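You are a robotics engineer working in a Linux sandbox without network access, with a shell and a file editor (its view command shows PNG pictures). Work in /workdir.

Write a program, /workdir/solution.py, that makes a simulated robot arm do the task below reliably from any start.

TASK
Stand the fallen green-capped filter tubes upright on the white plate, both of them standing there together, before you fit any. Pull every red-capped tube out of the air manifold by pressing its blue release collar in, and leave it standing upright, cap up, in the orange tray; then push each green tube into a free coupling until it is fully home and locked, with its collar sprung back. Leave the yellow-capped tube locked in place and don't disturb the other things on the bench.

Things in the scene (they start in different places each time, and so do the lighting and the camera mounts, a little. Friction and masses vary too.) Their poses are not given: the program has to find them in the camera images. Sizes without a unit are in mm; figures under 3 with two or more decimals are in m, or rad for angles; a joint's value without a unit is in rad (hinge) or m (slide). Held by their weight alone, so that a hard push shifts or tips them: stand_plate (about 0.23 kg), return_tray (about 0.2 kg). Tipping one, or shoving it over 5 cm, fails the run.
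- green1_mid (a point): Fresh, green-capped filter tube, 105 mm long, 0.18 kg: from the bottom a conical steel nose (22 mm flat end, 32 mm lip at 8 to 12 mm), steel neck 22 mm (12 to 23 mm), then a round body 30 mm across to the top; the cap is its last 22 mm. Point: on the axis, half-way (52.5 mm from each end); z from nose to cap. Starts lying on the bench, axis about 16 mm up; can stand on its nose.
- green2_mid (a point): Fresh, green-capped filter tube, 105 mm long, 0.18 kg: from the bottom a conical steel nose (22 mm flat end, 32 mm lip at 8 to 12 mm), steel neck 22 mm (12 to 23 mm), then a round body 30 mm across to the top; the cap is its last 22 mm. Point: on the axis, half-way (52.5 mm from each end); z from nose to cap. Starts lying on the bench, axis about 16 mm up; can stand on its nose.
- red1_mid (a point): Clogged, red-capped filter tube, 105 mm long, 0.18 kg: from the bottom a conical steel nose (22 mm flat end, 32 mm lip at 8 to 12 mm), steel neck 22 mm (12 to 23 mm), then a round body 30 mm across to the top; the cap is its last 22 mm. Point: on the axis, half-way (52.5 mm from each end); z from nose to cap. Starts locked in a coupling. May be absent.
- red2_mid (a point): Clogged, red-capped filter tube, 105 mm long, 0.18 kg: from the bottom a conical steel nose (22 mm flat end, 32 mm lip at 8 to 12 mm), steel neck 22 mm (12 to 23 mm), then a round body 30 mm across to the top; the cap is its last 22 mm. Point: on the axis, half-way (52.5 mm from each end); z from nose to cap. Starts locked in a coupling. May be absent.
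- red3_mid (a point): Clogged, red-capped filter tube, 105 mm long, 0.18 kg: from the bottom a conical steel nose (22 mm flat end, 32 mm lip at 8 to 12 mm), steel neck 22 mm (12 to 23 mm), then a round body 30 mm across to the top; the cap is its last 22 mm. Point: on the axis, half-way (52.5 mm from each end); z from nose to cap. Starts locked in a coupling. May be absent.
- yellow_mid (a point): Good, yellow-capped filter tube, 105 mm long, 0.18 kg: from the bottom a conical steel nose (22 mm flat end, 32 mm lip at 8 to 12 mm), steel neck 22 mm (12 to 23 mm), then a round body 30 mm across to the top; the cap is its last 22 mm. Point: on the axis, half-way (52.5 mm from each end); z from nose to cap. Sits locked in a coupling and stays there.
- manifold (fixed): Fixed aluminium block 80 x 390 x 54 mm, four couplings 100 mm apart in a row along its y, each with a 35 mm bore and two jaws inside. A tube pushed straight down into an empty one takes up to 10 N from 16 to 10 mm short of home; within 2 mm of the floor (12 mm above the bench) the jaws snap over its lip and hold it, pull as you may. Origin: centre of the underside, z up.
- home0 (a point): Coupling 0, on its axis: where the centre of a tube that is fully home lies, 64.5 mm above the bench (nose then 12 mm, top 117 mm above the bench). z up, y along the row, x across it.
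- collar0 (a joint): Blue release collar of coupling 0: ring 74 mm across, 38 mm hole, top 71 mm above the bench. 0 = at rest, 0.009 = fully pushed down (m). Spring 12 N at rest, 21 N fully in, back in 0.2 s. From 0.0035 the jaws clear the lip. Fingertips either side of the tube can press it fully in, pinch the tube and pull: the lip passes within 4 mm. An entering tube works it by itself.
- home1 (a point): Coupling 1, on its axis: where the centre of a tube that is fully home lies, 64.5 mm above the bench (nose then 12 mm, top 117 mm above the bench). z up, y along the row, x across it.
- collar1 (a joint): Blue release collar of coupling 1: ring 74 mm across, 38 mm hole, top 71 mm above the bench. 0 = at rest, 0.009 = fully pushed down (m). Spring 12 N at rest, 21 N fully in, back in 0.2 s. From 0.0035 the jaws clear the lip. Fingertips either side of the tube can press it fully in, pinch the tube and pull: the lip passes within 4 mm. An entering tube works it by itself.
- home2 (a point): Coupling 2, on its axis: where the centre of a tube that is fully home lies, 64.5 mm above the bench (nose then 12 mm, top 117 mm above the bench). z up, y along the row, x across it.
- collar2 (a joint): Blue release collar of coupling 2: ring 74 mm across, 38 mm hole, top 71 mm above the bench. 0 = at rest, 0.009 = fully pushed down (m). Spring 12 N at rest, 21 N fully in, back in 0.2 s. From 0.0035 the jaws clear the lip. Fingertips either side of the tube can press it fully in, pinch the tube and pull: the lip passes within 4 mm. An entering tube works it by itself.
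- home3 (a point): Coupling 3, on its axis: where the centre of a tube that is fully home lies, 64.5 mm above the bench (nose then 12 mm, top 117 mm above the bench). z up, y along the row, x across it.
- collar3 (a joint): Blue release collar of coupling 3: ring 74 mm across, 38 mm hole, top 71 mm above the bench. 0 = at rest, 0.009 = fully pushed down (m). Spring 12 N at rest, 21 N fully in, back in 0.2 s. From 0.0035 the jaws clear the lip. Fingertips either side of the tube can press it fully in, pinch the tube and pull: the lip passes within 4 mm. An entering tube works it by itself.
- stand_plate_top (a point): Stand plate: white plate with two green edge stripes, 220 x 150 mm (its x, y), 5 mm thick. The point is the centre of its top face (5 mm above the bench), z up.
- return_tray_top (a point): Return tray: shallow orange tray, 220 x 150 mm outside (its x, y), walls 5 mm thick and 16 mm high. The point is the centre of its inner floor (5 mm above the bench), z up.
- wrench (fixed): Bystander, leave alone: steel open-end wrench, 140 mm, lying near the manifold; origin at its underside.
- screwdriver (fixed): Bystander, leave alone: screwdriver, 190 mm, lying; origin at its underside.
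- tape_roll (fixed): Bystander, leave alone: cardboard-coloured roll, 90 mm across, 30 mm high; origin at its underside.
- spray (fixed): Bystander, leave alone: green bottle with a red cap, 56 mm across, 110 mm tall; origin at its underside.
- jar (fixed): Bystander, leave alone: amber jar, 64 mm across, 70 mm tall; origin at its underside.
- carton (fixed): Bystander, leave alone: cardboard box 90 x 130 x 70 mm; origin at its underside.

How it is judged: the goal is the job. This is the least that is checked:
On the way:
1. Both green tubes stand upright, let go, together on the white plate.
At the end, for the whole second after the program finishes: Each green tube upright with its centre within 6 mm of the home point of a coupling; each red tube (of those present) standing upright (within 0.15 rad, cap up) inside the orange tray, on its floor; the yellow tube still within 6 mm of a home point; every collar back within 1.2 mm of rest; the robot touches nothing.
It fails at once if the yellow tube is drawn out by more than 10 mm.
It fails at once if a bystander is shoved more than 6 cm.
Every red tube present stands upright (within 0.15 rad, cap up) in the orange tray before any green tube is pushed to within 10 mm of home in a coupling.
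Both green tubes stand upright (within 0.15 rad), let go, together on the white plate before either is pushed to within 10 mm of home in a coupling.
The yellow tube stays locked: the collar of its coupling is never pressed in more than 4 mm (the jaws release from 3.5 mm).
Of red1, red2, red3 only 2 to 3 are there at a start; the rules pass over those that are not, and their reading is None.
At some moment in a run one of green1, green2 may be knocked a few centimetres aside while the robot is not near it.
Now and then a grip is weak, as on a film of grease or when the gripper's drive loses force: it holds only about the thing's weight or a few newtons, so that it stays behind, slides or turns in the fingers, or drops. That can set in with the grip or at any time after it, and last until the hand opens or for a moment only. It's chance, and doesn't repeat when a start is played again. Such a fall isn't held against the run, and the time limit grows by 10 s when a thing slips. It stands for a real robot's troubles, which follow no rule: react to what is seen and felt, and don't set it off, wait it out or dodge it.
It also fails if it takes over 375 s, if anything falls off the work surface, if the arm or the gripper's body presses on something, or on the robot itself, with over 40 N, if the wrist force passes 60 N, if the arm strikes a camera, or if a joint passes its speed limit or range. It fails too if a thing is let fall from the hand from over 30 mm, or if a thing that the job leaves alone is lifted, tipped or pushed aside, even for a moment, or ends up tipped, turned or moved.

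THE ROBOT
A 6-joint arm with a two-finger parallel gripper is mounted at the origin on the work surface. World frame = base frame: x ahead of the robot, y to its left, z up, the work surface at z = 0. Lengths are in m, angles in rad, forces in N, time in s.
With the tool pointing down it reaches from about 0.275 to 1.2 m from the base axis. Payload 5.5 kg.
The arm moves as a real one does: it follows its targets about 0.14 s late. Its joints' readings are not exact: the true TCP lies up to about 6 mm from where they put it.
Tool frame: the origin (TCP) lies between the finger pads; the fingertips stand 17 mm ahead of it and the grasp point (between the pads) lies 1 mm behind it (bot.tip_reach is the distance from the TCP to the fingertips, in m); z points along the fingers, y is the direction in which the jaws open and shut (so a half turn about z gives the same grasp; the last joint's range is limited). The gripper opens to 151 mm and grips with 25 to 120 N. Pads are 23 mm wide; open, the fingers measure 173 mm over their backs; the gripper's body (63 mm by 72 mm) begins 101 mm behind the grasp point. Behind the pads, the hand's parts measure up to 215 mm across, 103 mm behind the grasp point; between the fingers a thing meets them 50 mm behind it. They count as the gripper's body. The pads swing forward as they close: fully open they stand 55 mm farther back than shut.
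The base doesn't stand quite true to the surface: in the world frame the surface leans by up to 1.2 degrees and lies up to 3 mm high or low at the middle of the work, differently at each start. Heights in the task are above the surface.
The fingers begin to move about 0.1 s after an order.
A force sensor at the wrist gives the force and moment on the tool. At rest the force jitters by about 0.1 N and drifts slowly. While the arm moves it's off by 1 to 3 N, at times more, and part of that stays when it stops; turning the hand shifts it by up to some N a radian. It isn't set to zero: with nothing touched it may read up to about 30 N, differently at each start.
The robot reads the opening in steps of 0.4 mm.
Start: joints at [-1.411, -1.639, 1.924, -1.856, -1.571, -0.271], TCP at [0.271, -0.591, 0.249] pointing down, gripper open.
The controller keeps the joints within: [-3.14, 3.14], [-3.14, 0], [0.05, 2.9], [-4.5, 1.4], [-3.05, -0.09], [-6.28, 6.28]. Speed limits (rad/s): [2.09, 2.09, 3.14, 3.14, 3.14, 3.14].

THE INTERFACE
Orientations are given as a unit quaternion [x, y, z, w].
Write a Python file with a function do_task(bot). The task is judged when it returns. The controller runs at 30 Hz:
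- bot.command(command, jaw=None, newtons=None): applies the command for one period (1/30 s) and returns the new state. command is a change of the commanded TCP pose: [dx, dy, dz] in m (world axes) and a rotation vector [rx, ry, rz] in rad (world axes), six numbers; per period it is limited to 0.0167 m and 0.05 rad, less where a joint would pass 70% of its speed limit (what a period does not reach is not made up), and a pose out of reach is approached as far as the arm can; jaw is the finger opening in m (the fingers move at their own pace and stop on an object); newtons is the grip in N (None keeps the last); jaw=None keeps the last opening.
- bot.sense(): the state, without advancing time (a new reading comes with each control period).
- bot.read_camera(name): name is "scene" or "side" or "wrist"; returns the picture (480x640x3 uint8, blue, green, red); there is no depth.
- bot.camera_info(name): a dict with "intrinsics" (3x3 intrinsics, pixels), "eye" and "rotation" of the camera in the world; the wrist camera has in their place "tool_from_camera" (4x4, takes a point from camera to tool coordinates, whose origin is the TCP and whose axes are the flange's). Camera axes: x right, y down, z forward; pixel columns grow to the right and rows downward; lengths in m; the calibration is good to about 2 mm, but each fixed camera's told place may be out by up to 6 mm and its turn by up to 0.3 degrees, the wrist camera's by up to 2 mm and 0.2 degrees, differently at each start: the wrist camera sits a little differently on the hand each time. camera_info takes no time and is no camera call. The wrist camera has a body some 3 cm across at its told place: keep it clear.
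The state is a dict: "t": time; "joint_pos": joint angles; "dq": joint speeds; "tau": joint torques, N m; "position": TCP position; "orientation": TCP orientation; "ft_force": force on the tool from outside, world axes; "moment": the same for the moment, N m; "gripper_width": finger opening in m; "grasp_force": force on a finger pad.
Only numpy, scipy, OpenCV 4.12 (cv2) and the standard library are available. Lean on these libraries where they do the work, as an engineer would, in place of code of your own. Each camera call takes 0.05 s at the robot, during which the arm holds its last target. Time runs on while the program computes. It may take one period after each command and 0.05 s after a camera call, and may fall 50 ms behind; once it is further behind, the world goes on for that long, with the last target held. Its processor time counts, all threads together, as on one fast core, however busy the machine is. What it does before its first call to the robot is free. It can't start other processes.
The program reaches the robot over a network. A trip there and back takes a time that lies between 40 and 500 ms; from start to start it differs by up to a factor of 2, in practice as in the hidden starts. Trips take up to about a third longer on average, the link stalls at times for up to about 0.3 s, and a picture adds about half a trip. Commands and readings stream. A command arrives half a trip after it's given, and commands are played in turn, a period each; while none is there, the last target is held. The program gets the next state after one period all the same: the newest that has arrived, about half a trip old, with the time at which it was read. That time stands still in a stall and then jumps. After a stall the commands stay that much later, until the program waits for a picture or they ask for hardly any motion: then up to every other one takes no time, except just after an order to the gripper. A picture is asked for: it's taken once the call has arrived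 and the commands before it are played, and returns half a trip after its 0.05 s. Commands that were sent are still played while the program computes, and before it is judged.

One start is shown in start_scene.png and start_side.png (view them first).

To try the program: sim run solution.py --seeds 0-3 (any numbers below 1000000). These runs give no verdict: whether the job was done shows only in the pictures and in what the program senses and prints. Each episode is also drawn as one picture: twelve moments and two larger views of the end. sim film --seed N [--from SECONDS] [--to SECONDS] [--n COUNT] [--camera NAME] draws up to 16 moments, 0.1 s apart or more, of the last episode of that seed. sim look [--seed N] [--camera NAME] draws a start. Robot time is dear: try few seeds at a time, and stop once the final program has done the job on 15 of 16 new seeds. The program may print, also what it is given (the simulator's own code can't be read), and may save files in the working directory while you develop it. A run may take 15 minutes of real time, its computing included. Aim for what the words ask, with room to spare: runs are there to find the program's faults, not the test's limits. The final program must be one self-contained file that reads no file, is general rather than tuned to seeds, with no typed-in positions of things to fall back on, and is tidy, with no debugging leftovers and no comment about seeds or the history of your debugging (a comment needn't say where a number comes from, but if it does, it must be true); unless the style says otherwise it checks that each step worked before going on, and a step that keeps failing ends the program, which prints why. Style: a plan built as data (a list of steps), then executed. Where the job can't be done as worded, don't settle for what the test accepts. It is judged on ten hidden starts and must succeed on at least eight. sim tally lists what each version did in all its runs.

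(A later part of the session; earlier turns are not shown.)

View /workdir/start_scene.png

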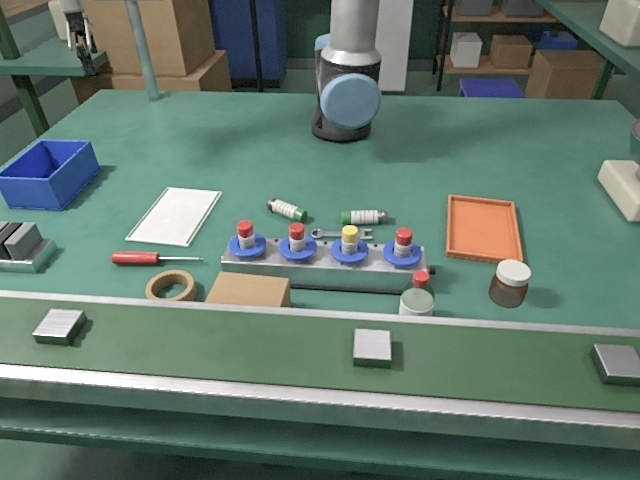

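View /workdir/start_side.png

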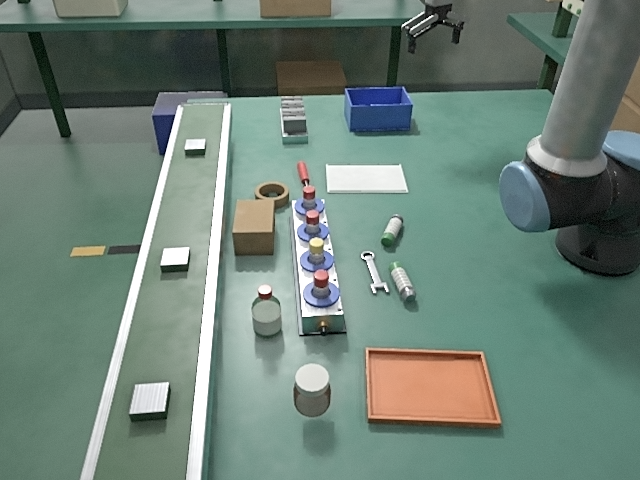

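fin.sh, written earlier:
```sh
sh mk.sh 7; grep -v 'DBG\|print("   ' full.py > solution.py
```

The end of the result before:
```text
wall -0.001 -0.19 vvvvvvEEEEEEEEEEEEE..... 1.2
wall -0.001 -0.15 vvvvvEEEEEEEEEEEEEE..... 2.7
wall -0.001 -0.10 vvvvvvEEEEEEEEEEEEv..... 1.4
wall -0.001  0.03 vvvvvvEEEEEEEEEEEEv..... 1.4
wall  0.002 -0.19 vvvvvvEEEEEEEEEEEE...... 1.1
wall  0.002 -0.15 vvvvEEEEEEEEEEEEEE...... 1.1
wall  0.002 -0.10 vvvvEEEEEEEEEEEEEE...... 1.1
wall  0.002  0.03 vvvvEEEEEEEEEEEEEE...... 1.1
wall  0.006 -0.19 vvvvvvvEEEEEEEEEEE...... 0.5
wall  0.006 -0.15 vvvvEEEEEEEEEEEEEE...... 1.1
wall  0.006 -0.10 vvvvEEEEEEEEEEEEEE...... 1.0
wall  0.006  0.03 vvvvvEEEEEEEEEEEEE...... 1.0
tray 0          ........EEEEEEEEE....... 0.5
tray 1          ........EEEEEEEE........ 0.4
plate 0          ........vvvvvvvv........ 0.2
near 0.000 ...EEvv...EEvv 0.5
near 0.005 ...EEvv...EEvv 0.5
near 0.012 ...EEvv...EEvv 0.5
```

```bash
cd /workdir && sim run dev.py --seeds 100,102,28,29 2>&1 | cut -c1-250 | grep -v "   put\|   cal\|   coup\|   collar\|pushed"
```

```text
seed 100: ran (227.49 s, 5.41 s of it while the program computed)
  peaks (forces smoothed over 0.04 s; joint_speed as a share of its limit): {'wrist_N': 27.09, 'joint_speed': 0.55}
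  printed:
    KEY 4110
     17.0 s  done: survey the bench
       hover TubePose(mid=array([ 0.4771, -0.1057,  0.0155]), axis=array([0.427 , 0.9043, 0.    ]), score=np.float64(1.733595061302185), doubt=0.0) [0.8897 0.5132 0.    ] 1.77 0.05 [ 0.4782 -0.1035  0.0235 -0.7102  0.3354  4.2712]
       touched True [ 0.1602  0.1548 -5.5181]
       held 1.12 | slid   0.9 +0.00 | turned  -1.3 +0.03
     40.6 s  done: stand green tube 1 on the plate
       hover TubePose(mid=array([0.6186, 0.1151, 0.0155]), axis=array([ 0.1246, -0.9922,  0.    ]), score=np.float64(1.7727566242218018), doubt=0.0) [-0.4018 -0.4764  0.    ] 1.84 0.122 [ 0.6167  0.115   0.0051  0.0075 -0.2999  0.025 ]
       touched True [  1.8847   0.0549 -12.0022]
     64.8 s  stand green tube 2 on the plate: green tube 2 was laid aside, to be taken with a better grip
       hover TubePose(mid=array([0.4632, 0.0283, 0.0155]), axis=array([-0.0176, -0.9998,  0.    ]), score=np.float64(1.7352678775787354), doubt=0.0) [-0.9778 -0.1469  0.    ] 1.8 0.05 [ 0.4632  0.0258  0.0235  0.7853 -0.0139  1.5532]
       touched True [ 0.0301 -0.2231 -6.2891]
       held 1.06 | slid   0.3 +0.00 | turned  -1.3 +0.01
     88.3 s  done: stand green tube 2 on the plate
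     90.1 s  done: check the plate
       held 1.11 | slid  -0.8 +0.00 | turned  -0.2 +0.00
       held 1.15 | slid  -0.6 +0.00 | turned   0.1 +0.00
       held 0.99 | slid   0.0 +0.00 | turned  -0.0 +0.00
    119.3 s  done: move red tube 1 to the tray
       held 1.04 | slid   0.1 +0.00 | turned   0.4 +0.01
       held 1.00 | slid  -0.2 +0.00 | turned   0.1 +0.00
       held 0.81 | slid   1.8 +0.01 | turned  -0.0 +0.00
    149.5 s  done: move red tube 2 to the tray
    151.1 s  done: check the tray
    156.2 s  done: check the plate
       held 0.95 | slid   4.8 +0.04 | turned   0.2 +0.01
    187.0 s  done: fit green tube 1
       held 1.03 | slid   3.5 +0.04 | turned   0.3 +0.00
    215.4 s  done: fit green tube 2
    220.7 s  done: check the manifold
    225.2 s  done: check the tray
    the job is done
seed 102: ran (208.33 s, 6.01 s of it while the program computed)
  peaks (forces smoothed over 0.04 s; joint_speed as a share of its limit): {'wrist_N': 24.76, 'joint_speed': 0.56}
  printed:
    KEY 7200
     14.4 s  done: survey the bench
       hover TubePose(mid=array([ 0.4866, -0.1199,  0.0155]), axis=array([0.2074, 0.9783, 0.    ]), score=np.float64(1.7273215770721435), doubt=0.0) [ 0.651  -0.2919  0.    ] 1.81 0.05 [ 0.4871 -0.1174  0.0235 -0.7683  0.1629 -1.7797]
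       touched True [ 0.1326  0.1636 -4.5524]
       held 1.32 | slid   0.4 +0.00 | turned  -0.1 +0.01
     37.4 s  done: stand green tube 1 on the plate
       hover TubePose(mid=array([0.6056, 0.111 , 0.0155]), axis=array([-0.0652, -0.9979,  0.    ]), score=np.float64(1.6092433333396912), doubt=0.0) [ 0.377  -0.2252  0.    ] 1.67 0.122 [ 0.6037  0.1111  0.0051 -0.0196 -0.2994 -0.0652]
       touched True [  1.8777  -0.1166 -11.1884]
     57.1 s  stand green tube 2 on the plate: green tube 2 was laid aside, to be taken with a better grip
       hover TubePose(mid=array([0.4466, 0.0138, 0.0155]), axis=array([-0.0542, -0.9985,  0.    ]), score=np.float64(1.7451677322387695), doubt=0.0) [-0.7631  0.7442  0.    ] 1.83 0.05 [ 0.4464  0.0113  0.0235  0.7842 -0.0426  1.5165]
       touched True [ 0.0134 -0.2245 -6.0595]
       held 1.26 | slid  -0.2 +0.01 | turned   5.8 -0.01
     77.1 s  done: stand green tube 2 on the plate
     78.5 s  done: check the plate
       held 1.04 | slid   0.5 +0.00 | turned   1.0 +0.03
       held 1.12 | slid   0.2 +0.00 | turned   0.6 +0.01
       held 1.14 | slid  -0.4 -0.00 | turned   0.9 +0.02
    101.3 s  done: move red tube 1 to the tray
       held 1.10 | slid   1.4 +0.00 | turned   0.8 +0.03
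       held 1.11 | slid   0.9 +0.00 | turned   0.5 +0.01
       held 1.14 | slid   0.9 +0.00 | turned   0.4 +0.01
    125.0 s  done: move red tube 2 to the tray
       held 1.05 | slid   1.7 +0.01 | turned   1.0 +0.04
       held 1.12 | slid   1.1 +0.01 | turned   0.9 +0.03
       held 1.14 | slid   1.1 +0.00 | turned   1.2 +0.02
    150.6 s  done: move red tube 3 to the tray
    152.2 s  done: check the tray
    156.7 s  done: check the plate
       held 1.01 | slid  -0.1 +0.01 | turned   5.7 +0.03
    174.3 s  done: fit green tube 1
       held 1.11 | slid   3.4 +0.03 | turned   0.6 +0.01
    196.8 s  done: fit green tube 2
    201.5 s  done: check the manifold
    206.1 s  done: check the tray
    the job is done
seed 28: ran (195.04 s, 4.72 s of it while the program computed)
  peaks (forces smoothed over 0.04 s; joint_speed as a share of its limit): {'wrist_N': 24.86, 'joint_speed': 0.55}
  printed:
    KEY 6825
     15.7 s  done: survey the bench
       hover TubePose(mid=array([0.4612, 0.1051, 0.0155]), axis=array([0.025 , 0.9997, 0.    ]), score=np.float64(1.6973122954368591), doubt=0.0) [0.3421 1.2741 0.    ] 1.81 0.05 [ 0.4612  0.1076  0.0235 -0.7852  0.0196 -1.5958]
       touched True [ 0.1078  0.2046 -6.172 ]
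       held 1.35 | slid   0.3 +0.01 | turned  -0.2 +0.00
     40.5 s  done: stand green tube 1 on the plate
       hover TubePose(mid=array([ 0.2534, -0.1832,  0.0155]), axis=array([ 0.3032, -0.9529,  0.    ]), score=np.float64(1.7382997751235962), doubt=0.0) [ 0.1178 -1.0206  0.    ] 1.79 0.05 [ 0.2542 -0.1856  0.0235  0.7484  0.2381  1.8788]
       touched True [ 0.0556 -0.2177 -7.7807]
       held 1.03 | slid  -0.1 +0.00 | turned   5.5 +0.04
     74.8 s  done: stand green tube 2 on the plate
     76.4 s  done: check the plate
       held 1.07 | slid  -0.7 +0.01 | turned   0.5 +0.01
       held 1.14 | slid  -0.7 +0.01 | turned   0.3 +0.00
       held 0.91 | slid  -0.2 +0.00 | turned   1.3 +0.01
    102.0 s  done: move red tube 1 to the tray
       held 1.05 | slid   2.9 +0.01 | turned   0.5 +0.02
       held 1.11 | slid   1.9 +0.01 | turned   0.1 +0.00
       held 0.87 | slid   4.0 +0.03 | turned   1.4 +0.07
    129.8 s  done: move red tube 2 to the tray
    131.3 s  done: check the tray
    136.3 s  done: check the plate
       held 1.10 | slid   3.2 +0.05 | turned   0.4 +0.01
    159.8 s  done: fit green tube 1
       held 1.13 | slid   0.8 +0.02 | turned  -0.3 +0.02
    185.0 s  done: fit green tube 2
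    189.9 s  done: check the manifold
    192.8 s  done: check the tray
    the job is done
seed 29: ran (209.97 s, 4.73 s of it while the program computed)
  peaks (forces smoothed over 0.04 s; joint_speed as a share of its limit): {'wrist_N': 28.8, 'joint_speed': 0.47}
  printed:
    KEY 6324
     16.9 s  done: survey the bench
       hover TubePose(mid=array([0.458 , 0.1066, 0.0155]), axis=array([-0.3444, -0.9388,  0.    ]), score=np.float64(1.7532208204269408), doubt=0.0) [-2.1904 -2.5731  0.    ] 1.82 0.05 [ 0.4572  0.1043  0.0235  0.7373 -0.2705  1.2192]
       touched True [-0.014  -0.2183 -8.6921]
       held 1.18 | slid  -0.8 +0.01 | turned  -0.6 +0.00
     42.7 s  done: stand green tube 1 on the plate
       hover TubePose(mid=array([ 0.4939, -0.1649,  0.0155]), axis=array([0.2721, 0.9623, 0.    ]), score=np.float64(1.7367577075958254), doubt=0.0) [0.9586 2.1838 0.    ] 1.79 0.05 [ 0.4946 -0.1625  0.0235 -0.7558  0.2137 -1.8464]
       touched True [ 0.1443  0.1523 -7.4196]
       held 1.20 | slid   0.2 +0.00 | turned   5.4 +0.02
     76.7 s  done: stand green tube 2 on the plate
     78.4 s  done: check the plate
       held 1.10 | slid  -1.5 +0.02 | turned   0.7 +0.02
       held 1.21 | slid  -1.2 +0.01 | turned   0.2 +0.01
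       held 0.91 | slid  -0.8 +0.01 | turned   3.2 +0.02
    107.1 s  done: move red tube 1 to the tray
       held 1.07 | slid   1.2 +0.00 | turned   0.7 +0.02
       held 1.13 | slid   0.8 +0.00 | turned   0.3 +0.00
       held 0.86 | slid   1.6 +0.01 | turned   0.1 +0.00
    137.2 s  done: move red tube 2 to the tray
    138.9 s  done: check the tray
    144.2 s  done: check the plate
       held 1.12 | slid   3.4 +0.05 | turned  -0.1 +0.00
    172.2 s  done: fit green tube 1
       held 1.19 | slid   2.3 +0.04 | turned  -0.2 +0.01
    199.5 s  done: fit green tube 2
    204.8 s  done: check the manifold
    207.7 s  done: check the tray
    the job is done
seed 28 drawn, picture: /workdir/pics/film_44_28.png
seed 29 drawn, picture: /workdir/pics/film_44_29.png
seed 100 drawn, picture: /workdir/pics/film_44_100.png
seed 102 drawn, picture: /workdir/pics/film_44_102.png
4 run
```

```bash
cd /workdir && sh fin.sh; awk 'length>120{print FILENAME":"FNR": "length}' solution.py; md5sum solution.py; sim run solution.py --seeds 200-207 > f1.txt 2>&1; cut -c1-170 f1.txt | grep -v "done: "
```

```text
73e8d057197341c48ffffb34b7ef0589  solution.py
seed 200: ran (228.22 s, 5.12 s of it while the program computed)
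  peaks (forces smoothed over 0.04 s; joint_speed as a share of its limit): {'wrist_N': 22.72, 'joint_speed': 0.53}
  printed:
    179.8 s  fit green tube 1: green tube 1 has not locked
    the job is done
seed 201: ran (228.42 s, 4.86 s of it while the program computed)
  peaks (forces smoothed over 0.04 s; joint_speed as a share of its limit): {'wrist_N': 29.07, 'joint_speed': 0.58}
  printed:
     68.3 s  stand green tube 2 on the plate: green tube 2 was laid aside, to be taken with a better grip
    204.1 s  fit green tube 2: green tube 2 has not locked
    the job is done
seed 202: ran (251.69 s, 7.83 s of it while the program computed)
  peaks (forces smoothed over 0.04 s; joint_speed as a share of its limit): {'wrist_N': 26.86, 'joint_speed': 0.63}
  printed:
     87.6 s  check the plate: green tube 1 was laid aside, to be taken with a better grip
    108.3 s  check the plate: green tube 1 had to be stood up again
    the job is done
seed 203: ran (227.12 s, 4.47 s of it while the program computed)
  peaks (forces smoothed over 0.04 s; joint_speed as a share of its limit): {'wrist_N': 23.66, 'joint_speed': 0.57}
  printed:
    180.7 s  fit green tube 1: green tube 1 has not locked
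    the job is done
seed 204: ran (218.4 s, 6.17 s of it while the program computed)
  peaks (forces smoothed over 0.04 s; joint_speed as a share of its limit): {'wrist_N': 25.47, 'joint_speed': 0.54}
  printed:
    green tube 1 has moved
     81.5 s  check the plate: green tube 1 had to be stood up again
    the job is done
seed 205: ran (218.34 s, 4.74 s of it while the program computed)
  peaks (forces smoothed over 0.04 s; joint_speed as a share of its limit): {'wrist_N': 26.32, 'joint_speed': 0.57}
  printed:
     70.3 s  stand green tube 2 on the plate: green tube 2 was laid aside, to be taken with a better grip
    the job is done
seed 206: ran (205.95 s, 5.52 s of it while the program computed)
  peaks (forces smoothed over 0.04 s; joint_speed as a share of its limit): {'wrist_N': 25.25, 'joint_speed': 0.54}
  printed:
    134.4 s  check the plate: green tube 1 was laid aside, to be taken with a better grip
    155.8 s  check the plate: green tube 1 had to be stood up again
    the job is done
seed 207: ran (255.62 s, 8.18 s of it while the program computed)
  peaks (forces smoothed over 0.04 s; joint_speed as a share of its limit): {'wrist_N': 26.12, 'joint_speed': 0.54}
  printed:
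    176.5 s  check the plate: green tube 2 was laid aside, to be taken with a better grip
    198.5 s  check the plate: green tube 2 had to be stood up again
    the job is done
seed 200 drawn, picture: /workdir/pics/film_52_200.png
seed 201 drawn, picture: /workdir/pics/film_52_201.png
seed 202 drawn, picture: /workdir/pics/film_52_202.png
seed 203 drawn, picture: /workdir/pics/film_52_203.png
seed 204 drawn, picture: /workdir/pics/film_52_204.png
seed 205 drawn, picture: /workdir/pics/film_52_205.png
seed 206 drawn, picture: /workdir/pics/film_52_206.png
seed 207 drawn, picture: /workdir/pics/film_52_207.png
8 run
```

```bash
cd /workdir && sim run solution.py --seeds 208-215 > f2.txt 2>&1; cut -c1-170 f2.txt | grep -v "done: "; cat > ends.py <<'E'
import cv2,numpy as np,glob,sys,os
ims=[]
for s in range(int(sys.argv[1]),int(sys.argv[2])+1):
    im=cv2.imread(max(glob.glob(f'pics/film_*_{s}.png'),key=os.path.getmtime))[675+60:,600+140:]
    im=cv2.resize(im,None,fx=1.05,fy=1.05);cv2.putText(im,str(s),(5,30),0,1,(0,255,255),2);ims.append(im)
cv2.imwrite(sys.argv[3],np.vstack([np.hstack(ims[i:i+4]) for i in range(0,len(ims),4)]))
E
python3 ends.py 200 207 m.png; python3 ends.py 208 215 m2.png; sim tally | tail -4
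```

View /workdir/m.png

View /workdir/m2.png

```text
seed 208: ran (284.0 s, 6.52 s of it while the program computed)
  peaks (forces smoothed over 0.04 s; joint_speed as a share of its limit): {'wrist_N': 28.93, 'joint_speed': 0.62}
  printed:
    green tube 1 has moved
    green tube 1 has moved
    green tube 1 has moved
     97.1 s  check the plate: green tube 1 was laid aside, to be taken with a better grip
    121.3 s  check the plate: green tube 1 had to be stood up again
    the job is done
seed 209: ran (201.47 s, 5.12 s of it while the program computed)
  peaks (forces smoothed over 0.04 s; joint_speed as a share of its limit): {'wrist_N': 22.71, 'joint_speed': 0.56}
  printed:
    the job is done
seed 210: ran (215.23 s, 5.25 s of it while the program computed)
  peaks (forces smoothed over 0.04 s; joint_speed as a share of its limit): {'wrist_N': 29.15, 'joint_speed': 0.47}
  printed:
    the job is done
seed 211: ran (247.39 s, 7.22 s of it while the program computed)
  peaks (forces smoothed over 0.04 s; joint_speed as a share of its limit): {'wrist_N': 29.77, 'joint_speed': 0.46}
  printed:
     96.0 s  check the plate: green tube 1 was laid aside, to be taken with a better grip
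    119.5 s  check the plate: green tube 1 had to be stood up again
    the job is done
seed 212: ran (196.72 s, 4.07 s of it while the program computed)
  peaks (forces smoothed over 0.04 s; joint_speed as a share of its limit): {'wrist_N': 28.25, 'joint_speed': 0.61}
  printed:
    the job is done
seed 213: ran (201.02 s, 5.03 s of it while the program computed)
  peaks (forces smoothed over 0.04 s; joint_speed as a share of its limit): {'wrist_N': 22.79, 'joint_speed': 0.51}
  printed:
    the job is done
seed 214: ran (242.46 s, 5.24 s of it while the program computed)
  peaks (forces smoothed over 0.04 s; joint_speed as a share of its limit): {'wrist_N': 25.78, 'joint_speed': 0.56}
  printed:
     69.4 s  stand green tube 2 on the plate: green tube 2 was laid aside, to be taken with a better grip
    the job is done
seed 215: ran (285.32 s, 6.18 s of it while the program computed)
  peaks (forces smoothed over 0.04 s; joint_speed as a share of its limit): {'wrist_N': 29.6, 'joint_speed': 0.57}
  printed:
    105.6 s  check the plate: green tube 1 was laid aside, to be taken with a better grip
    129.3 s  check the plate: green tube 1 had to be stood up again
    the job is done
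seed 208 drawn, picture: /workdir/pics/film_60_208.png
seed 209 drawn, picture: /workdir/pics/film_60_209.png
seed 210 drawn, picture: /workdir/pics/film_60_210.png
seed 211 drawn, picture: /workdir/pics/film_60_211.png
seed 212 drawn, picture: /workdir/pics/film_60_212.png
seed 213 drawn, picture: /workdir/pics/film_60_213.png
seed 214 drawn, picture: /workdir/pics/film_60_214.png
seed 215 drawn, picture: /workdir/pics/film_60_215.png
8 run
version 16, dev3.py: 1 runs, on seeds 26; peak wrist force 27 N, highest fall 27 mm, largest shift of a thing to be left alone 0 mm
version 17, solution.py: 8 runs, on seeds 100-107; peak wrist force 28 N, highest fall 19 mm, largest shift of a thing to be left alone 0 mm
version 18, dev.py: 4 runs, on seeds 28-29,100,102; peak wrist force 29 N, highest fall 0 mm, largest shift of a thing to be left alone 0 mm
version 19, solution.py as it stands: 16 runs, on seeds 200-215; peak wrist force 30 N, highest fall 19 mm, largest shift of a thing to be left alone 0 mm
```

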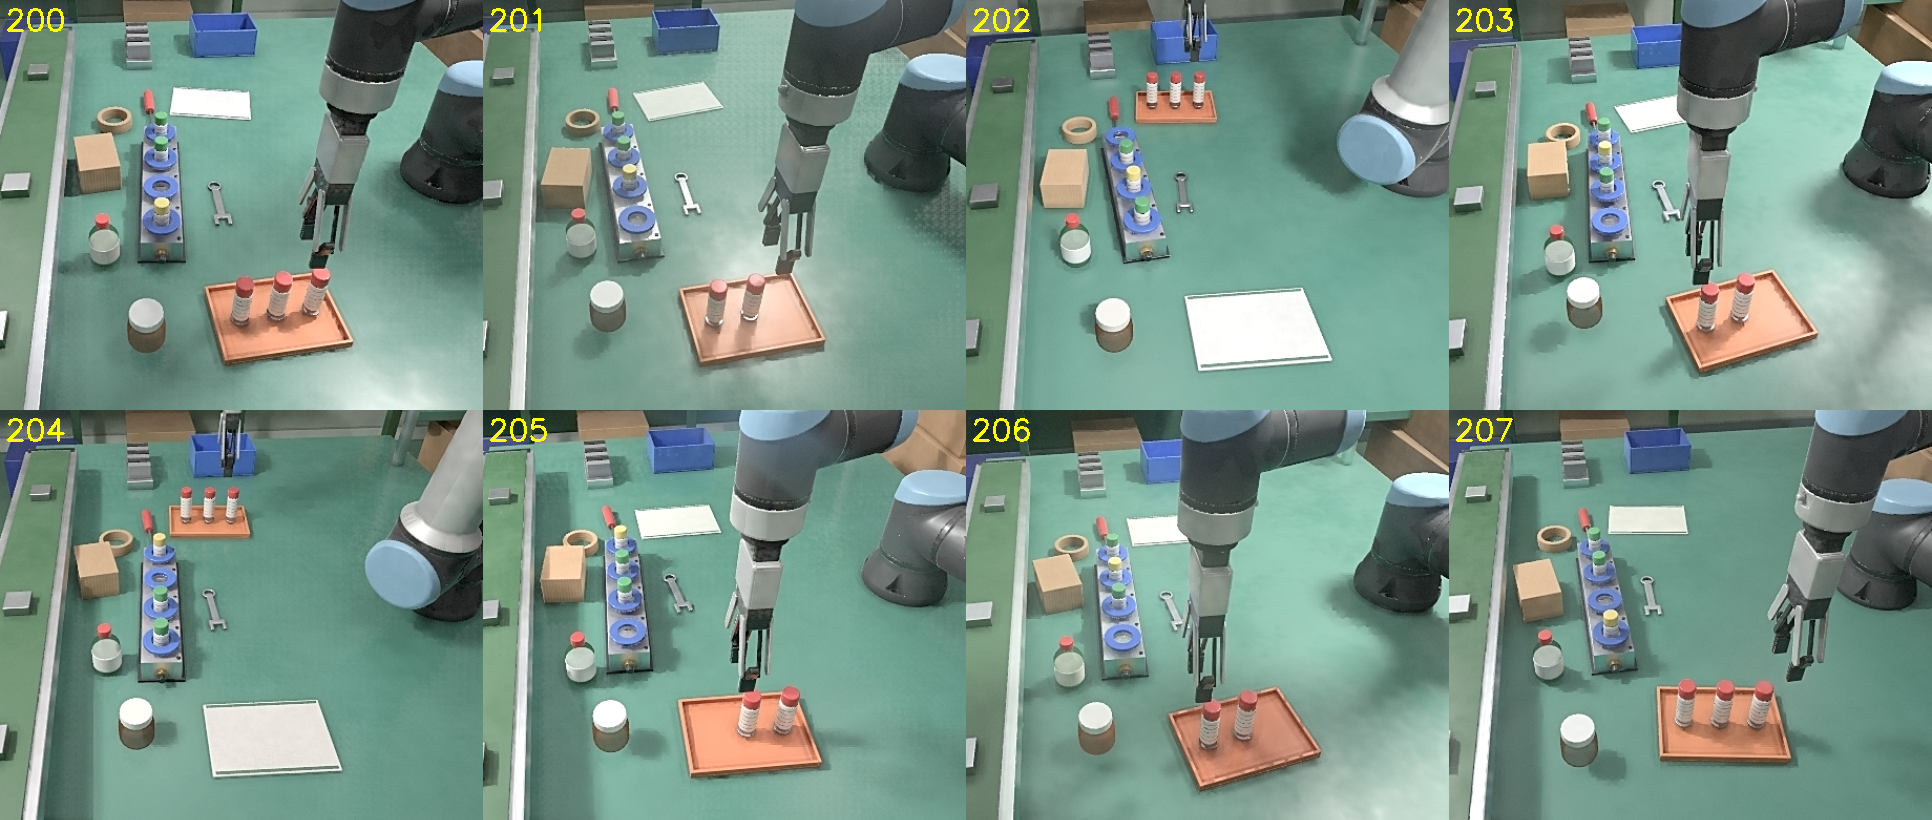

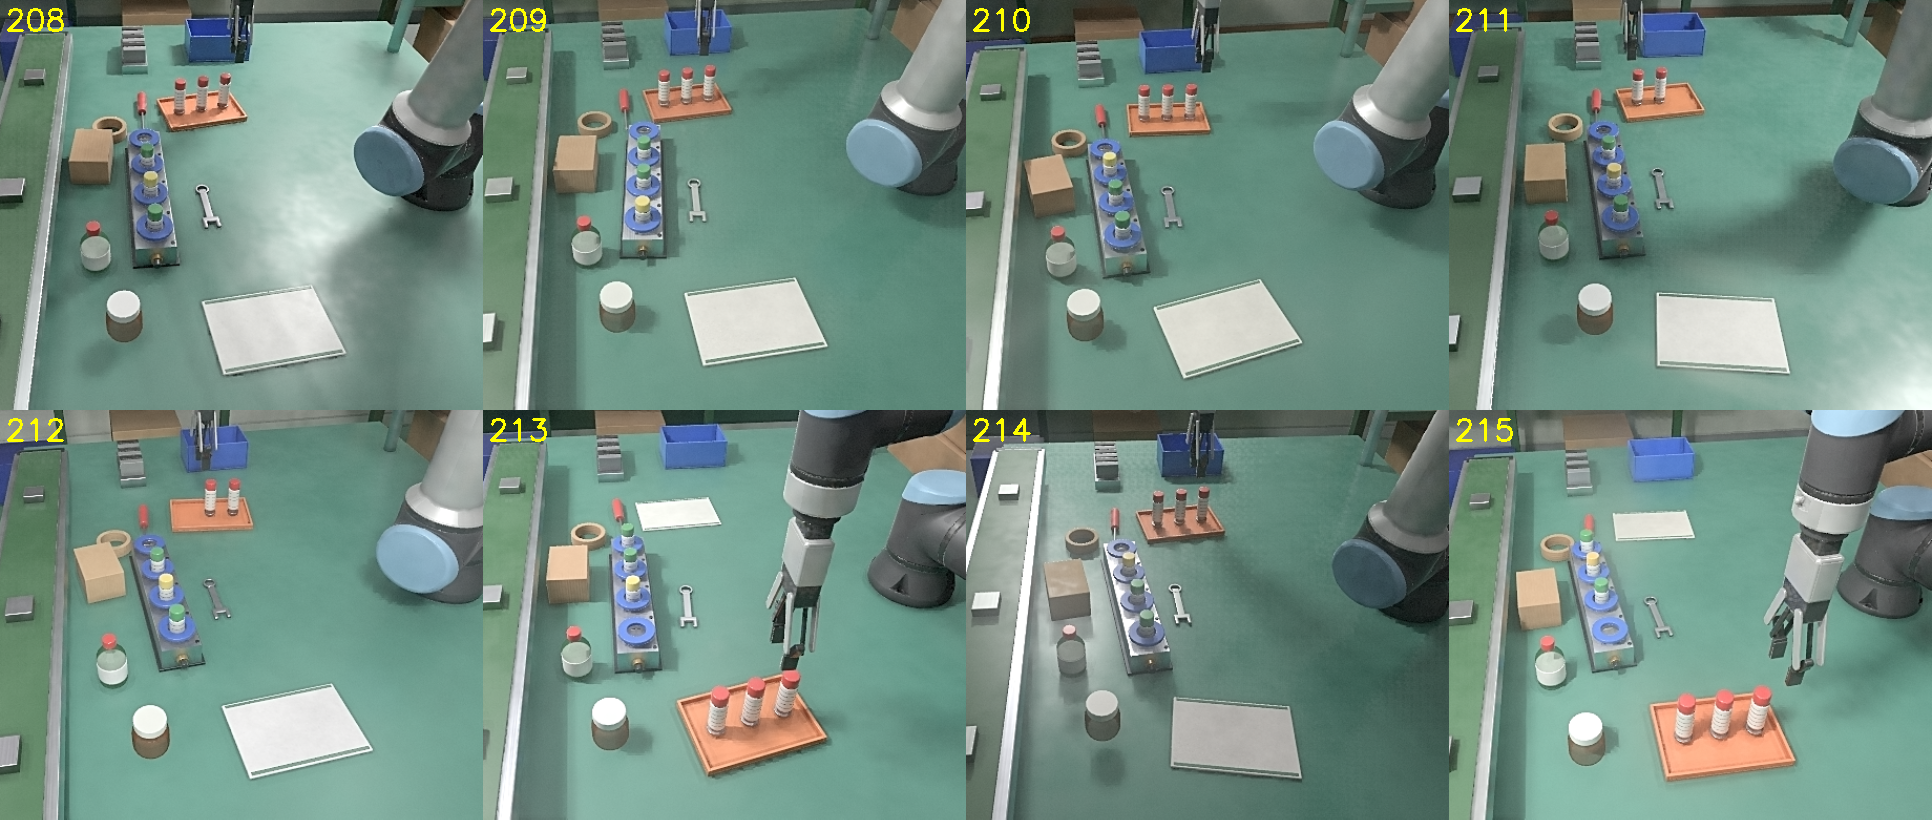

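```bash
cd /workdir && md5sum solution.py; wc -l solution.py; grep -n "DBG\|seed\|pickle\|[^.f]open(\|print(" solution.py
```

```text
73e8d057197341c48ffffb34b7ef0589  solution.py
1434 solution.py
643:    def open(self, width):
925:                print(f"{stray.name} has moved")
1023:            print(f"{tube.name} has shifted in the fingers")
1034:            print(f"the grip on {tube.name} feels weak; gripping again")
1420:                print(f"{job.arm.state['t']:5.1f} s  done: {step.title}")
1423:                print(f"{job.arm.state['t']:5.1f} s  {step.title}: {failure}")
1425:            print(f"giving up: '{step.title}' failed {ATTEMPTS} times")
1433:        print("the job is done")
```

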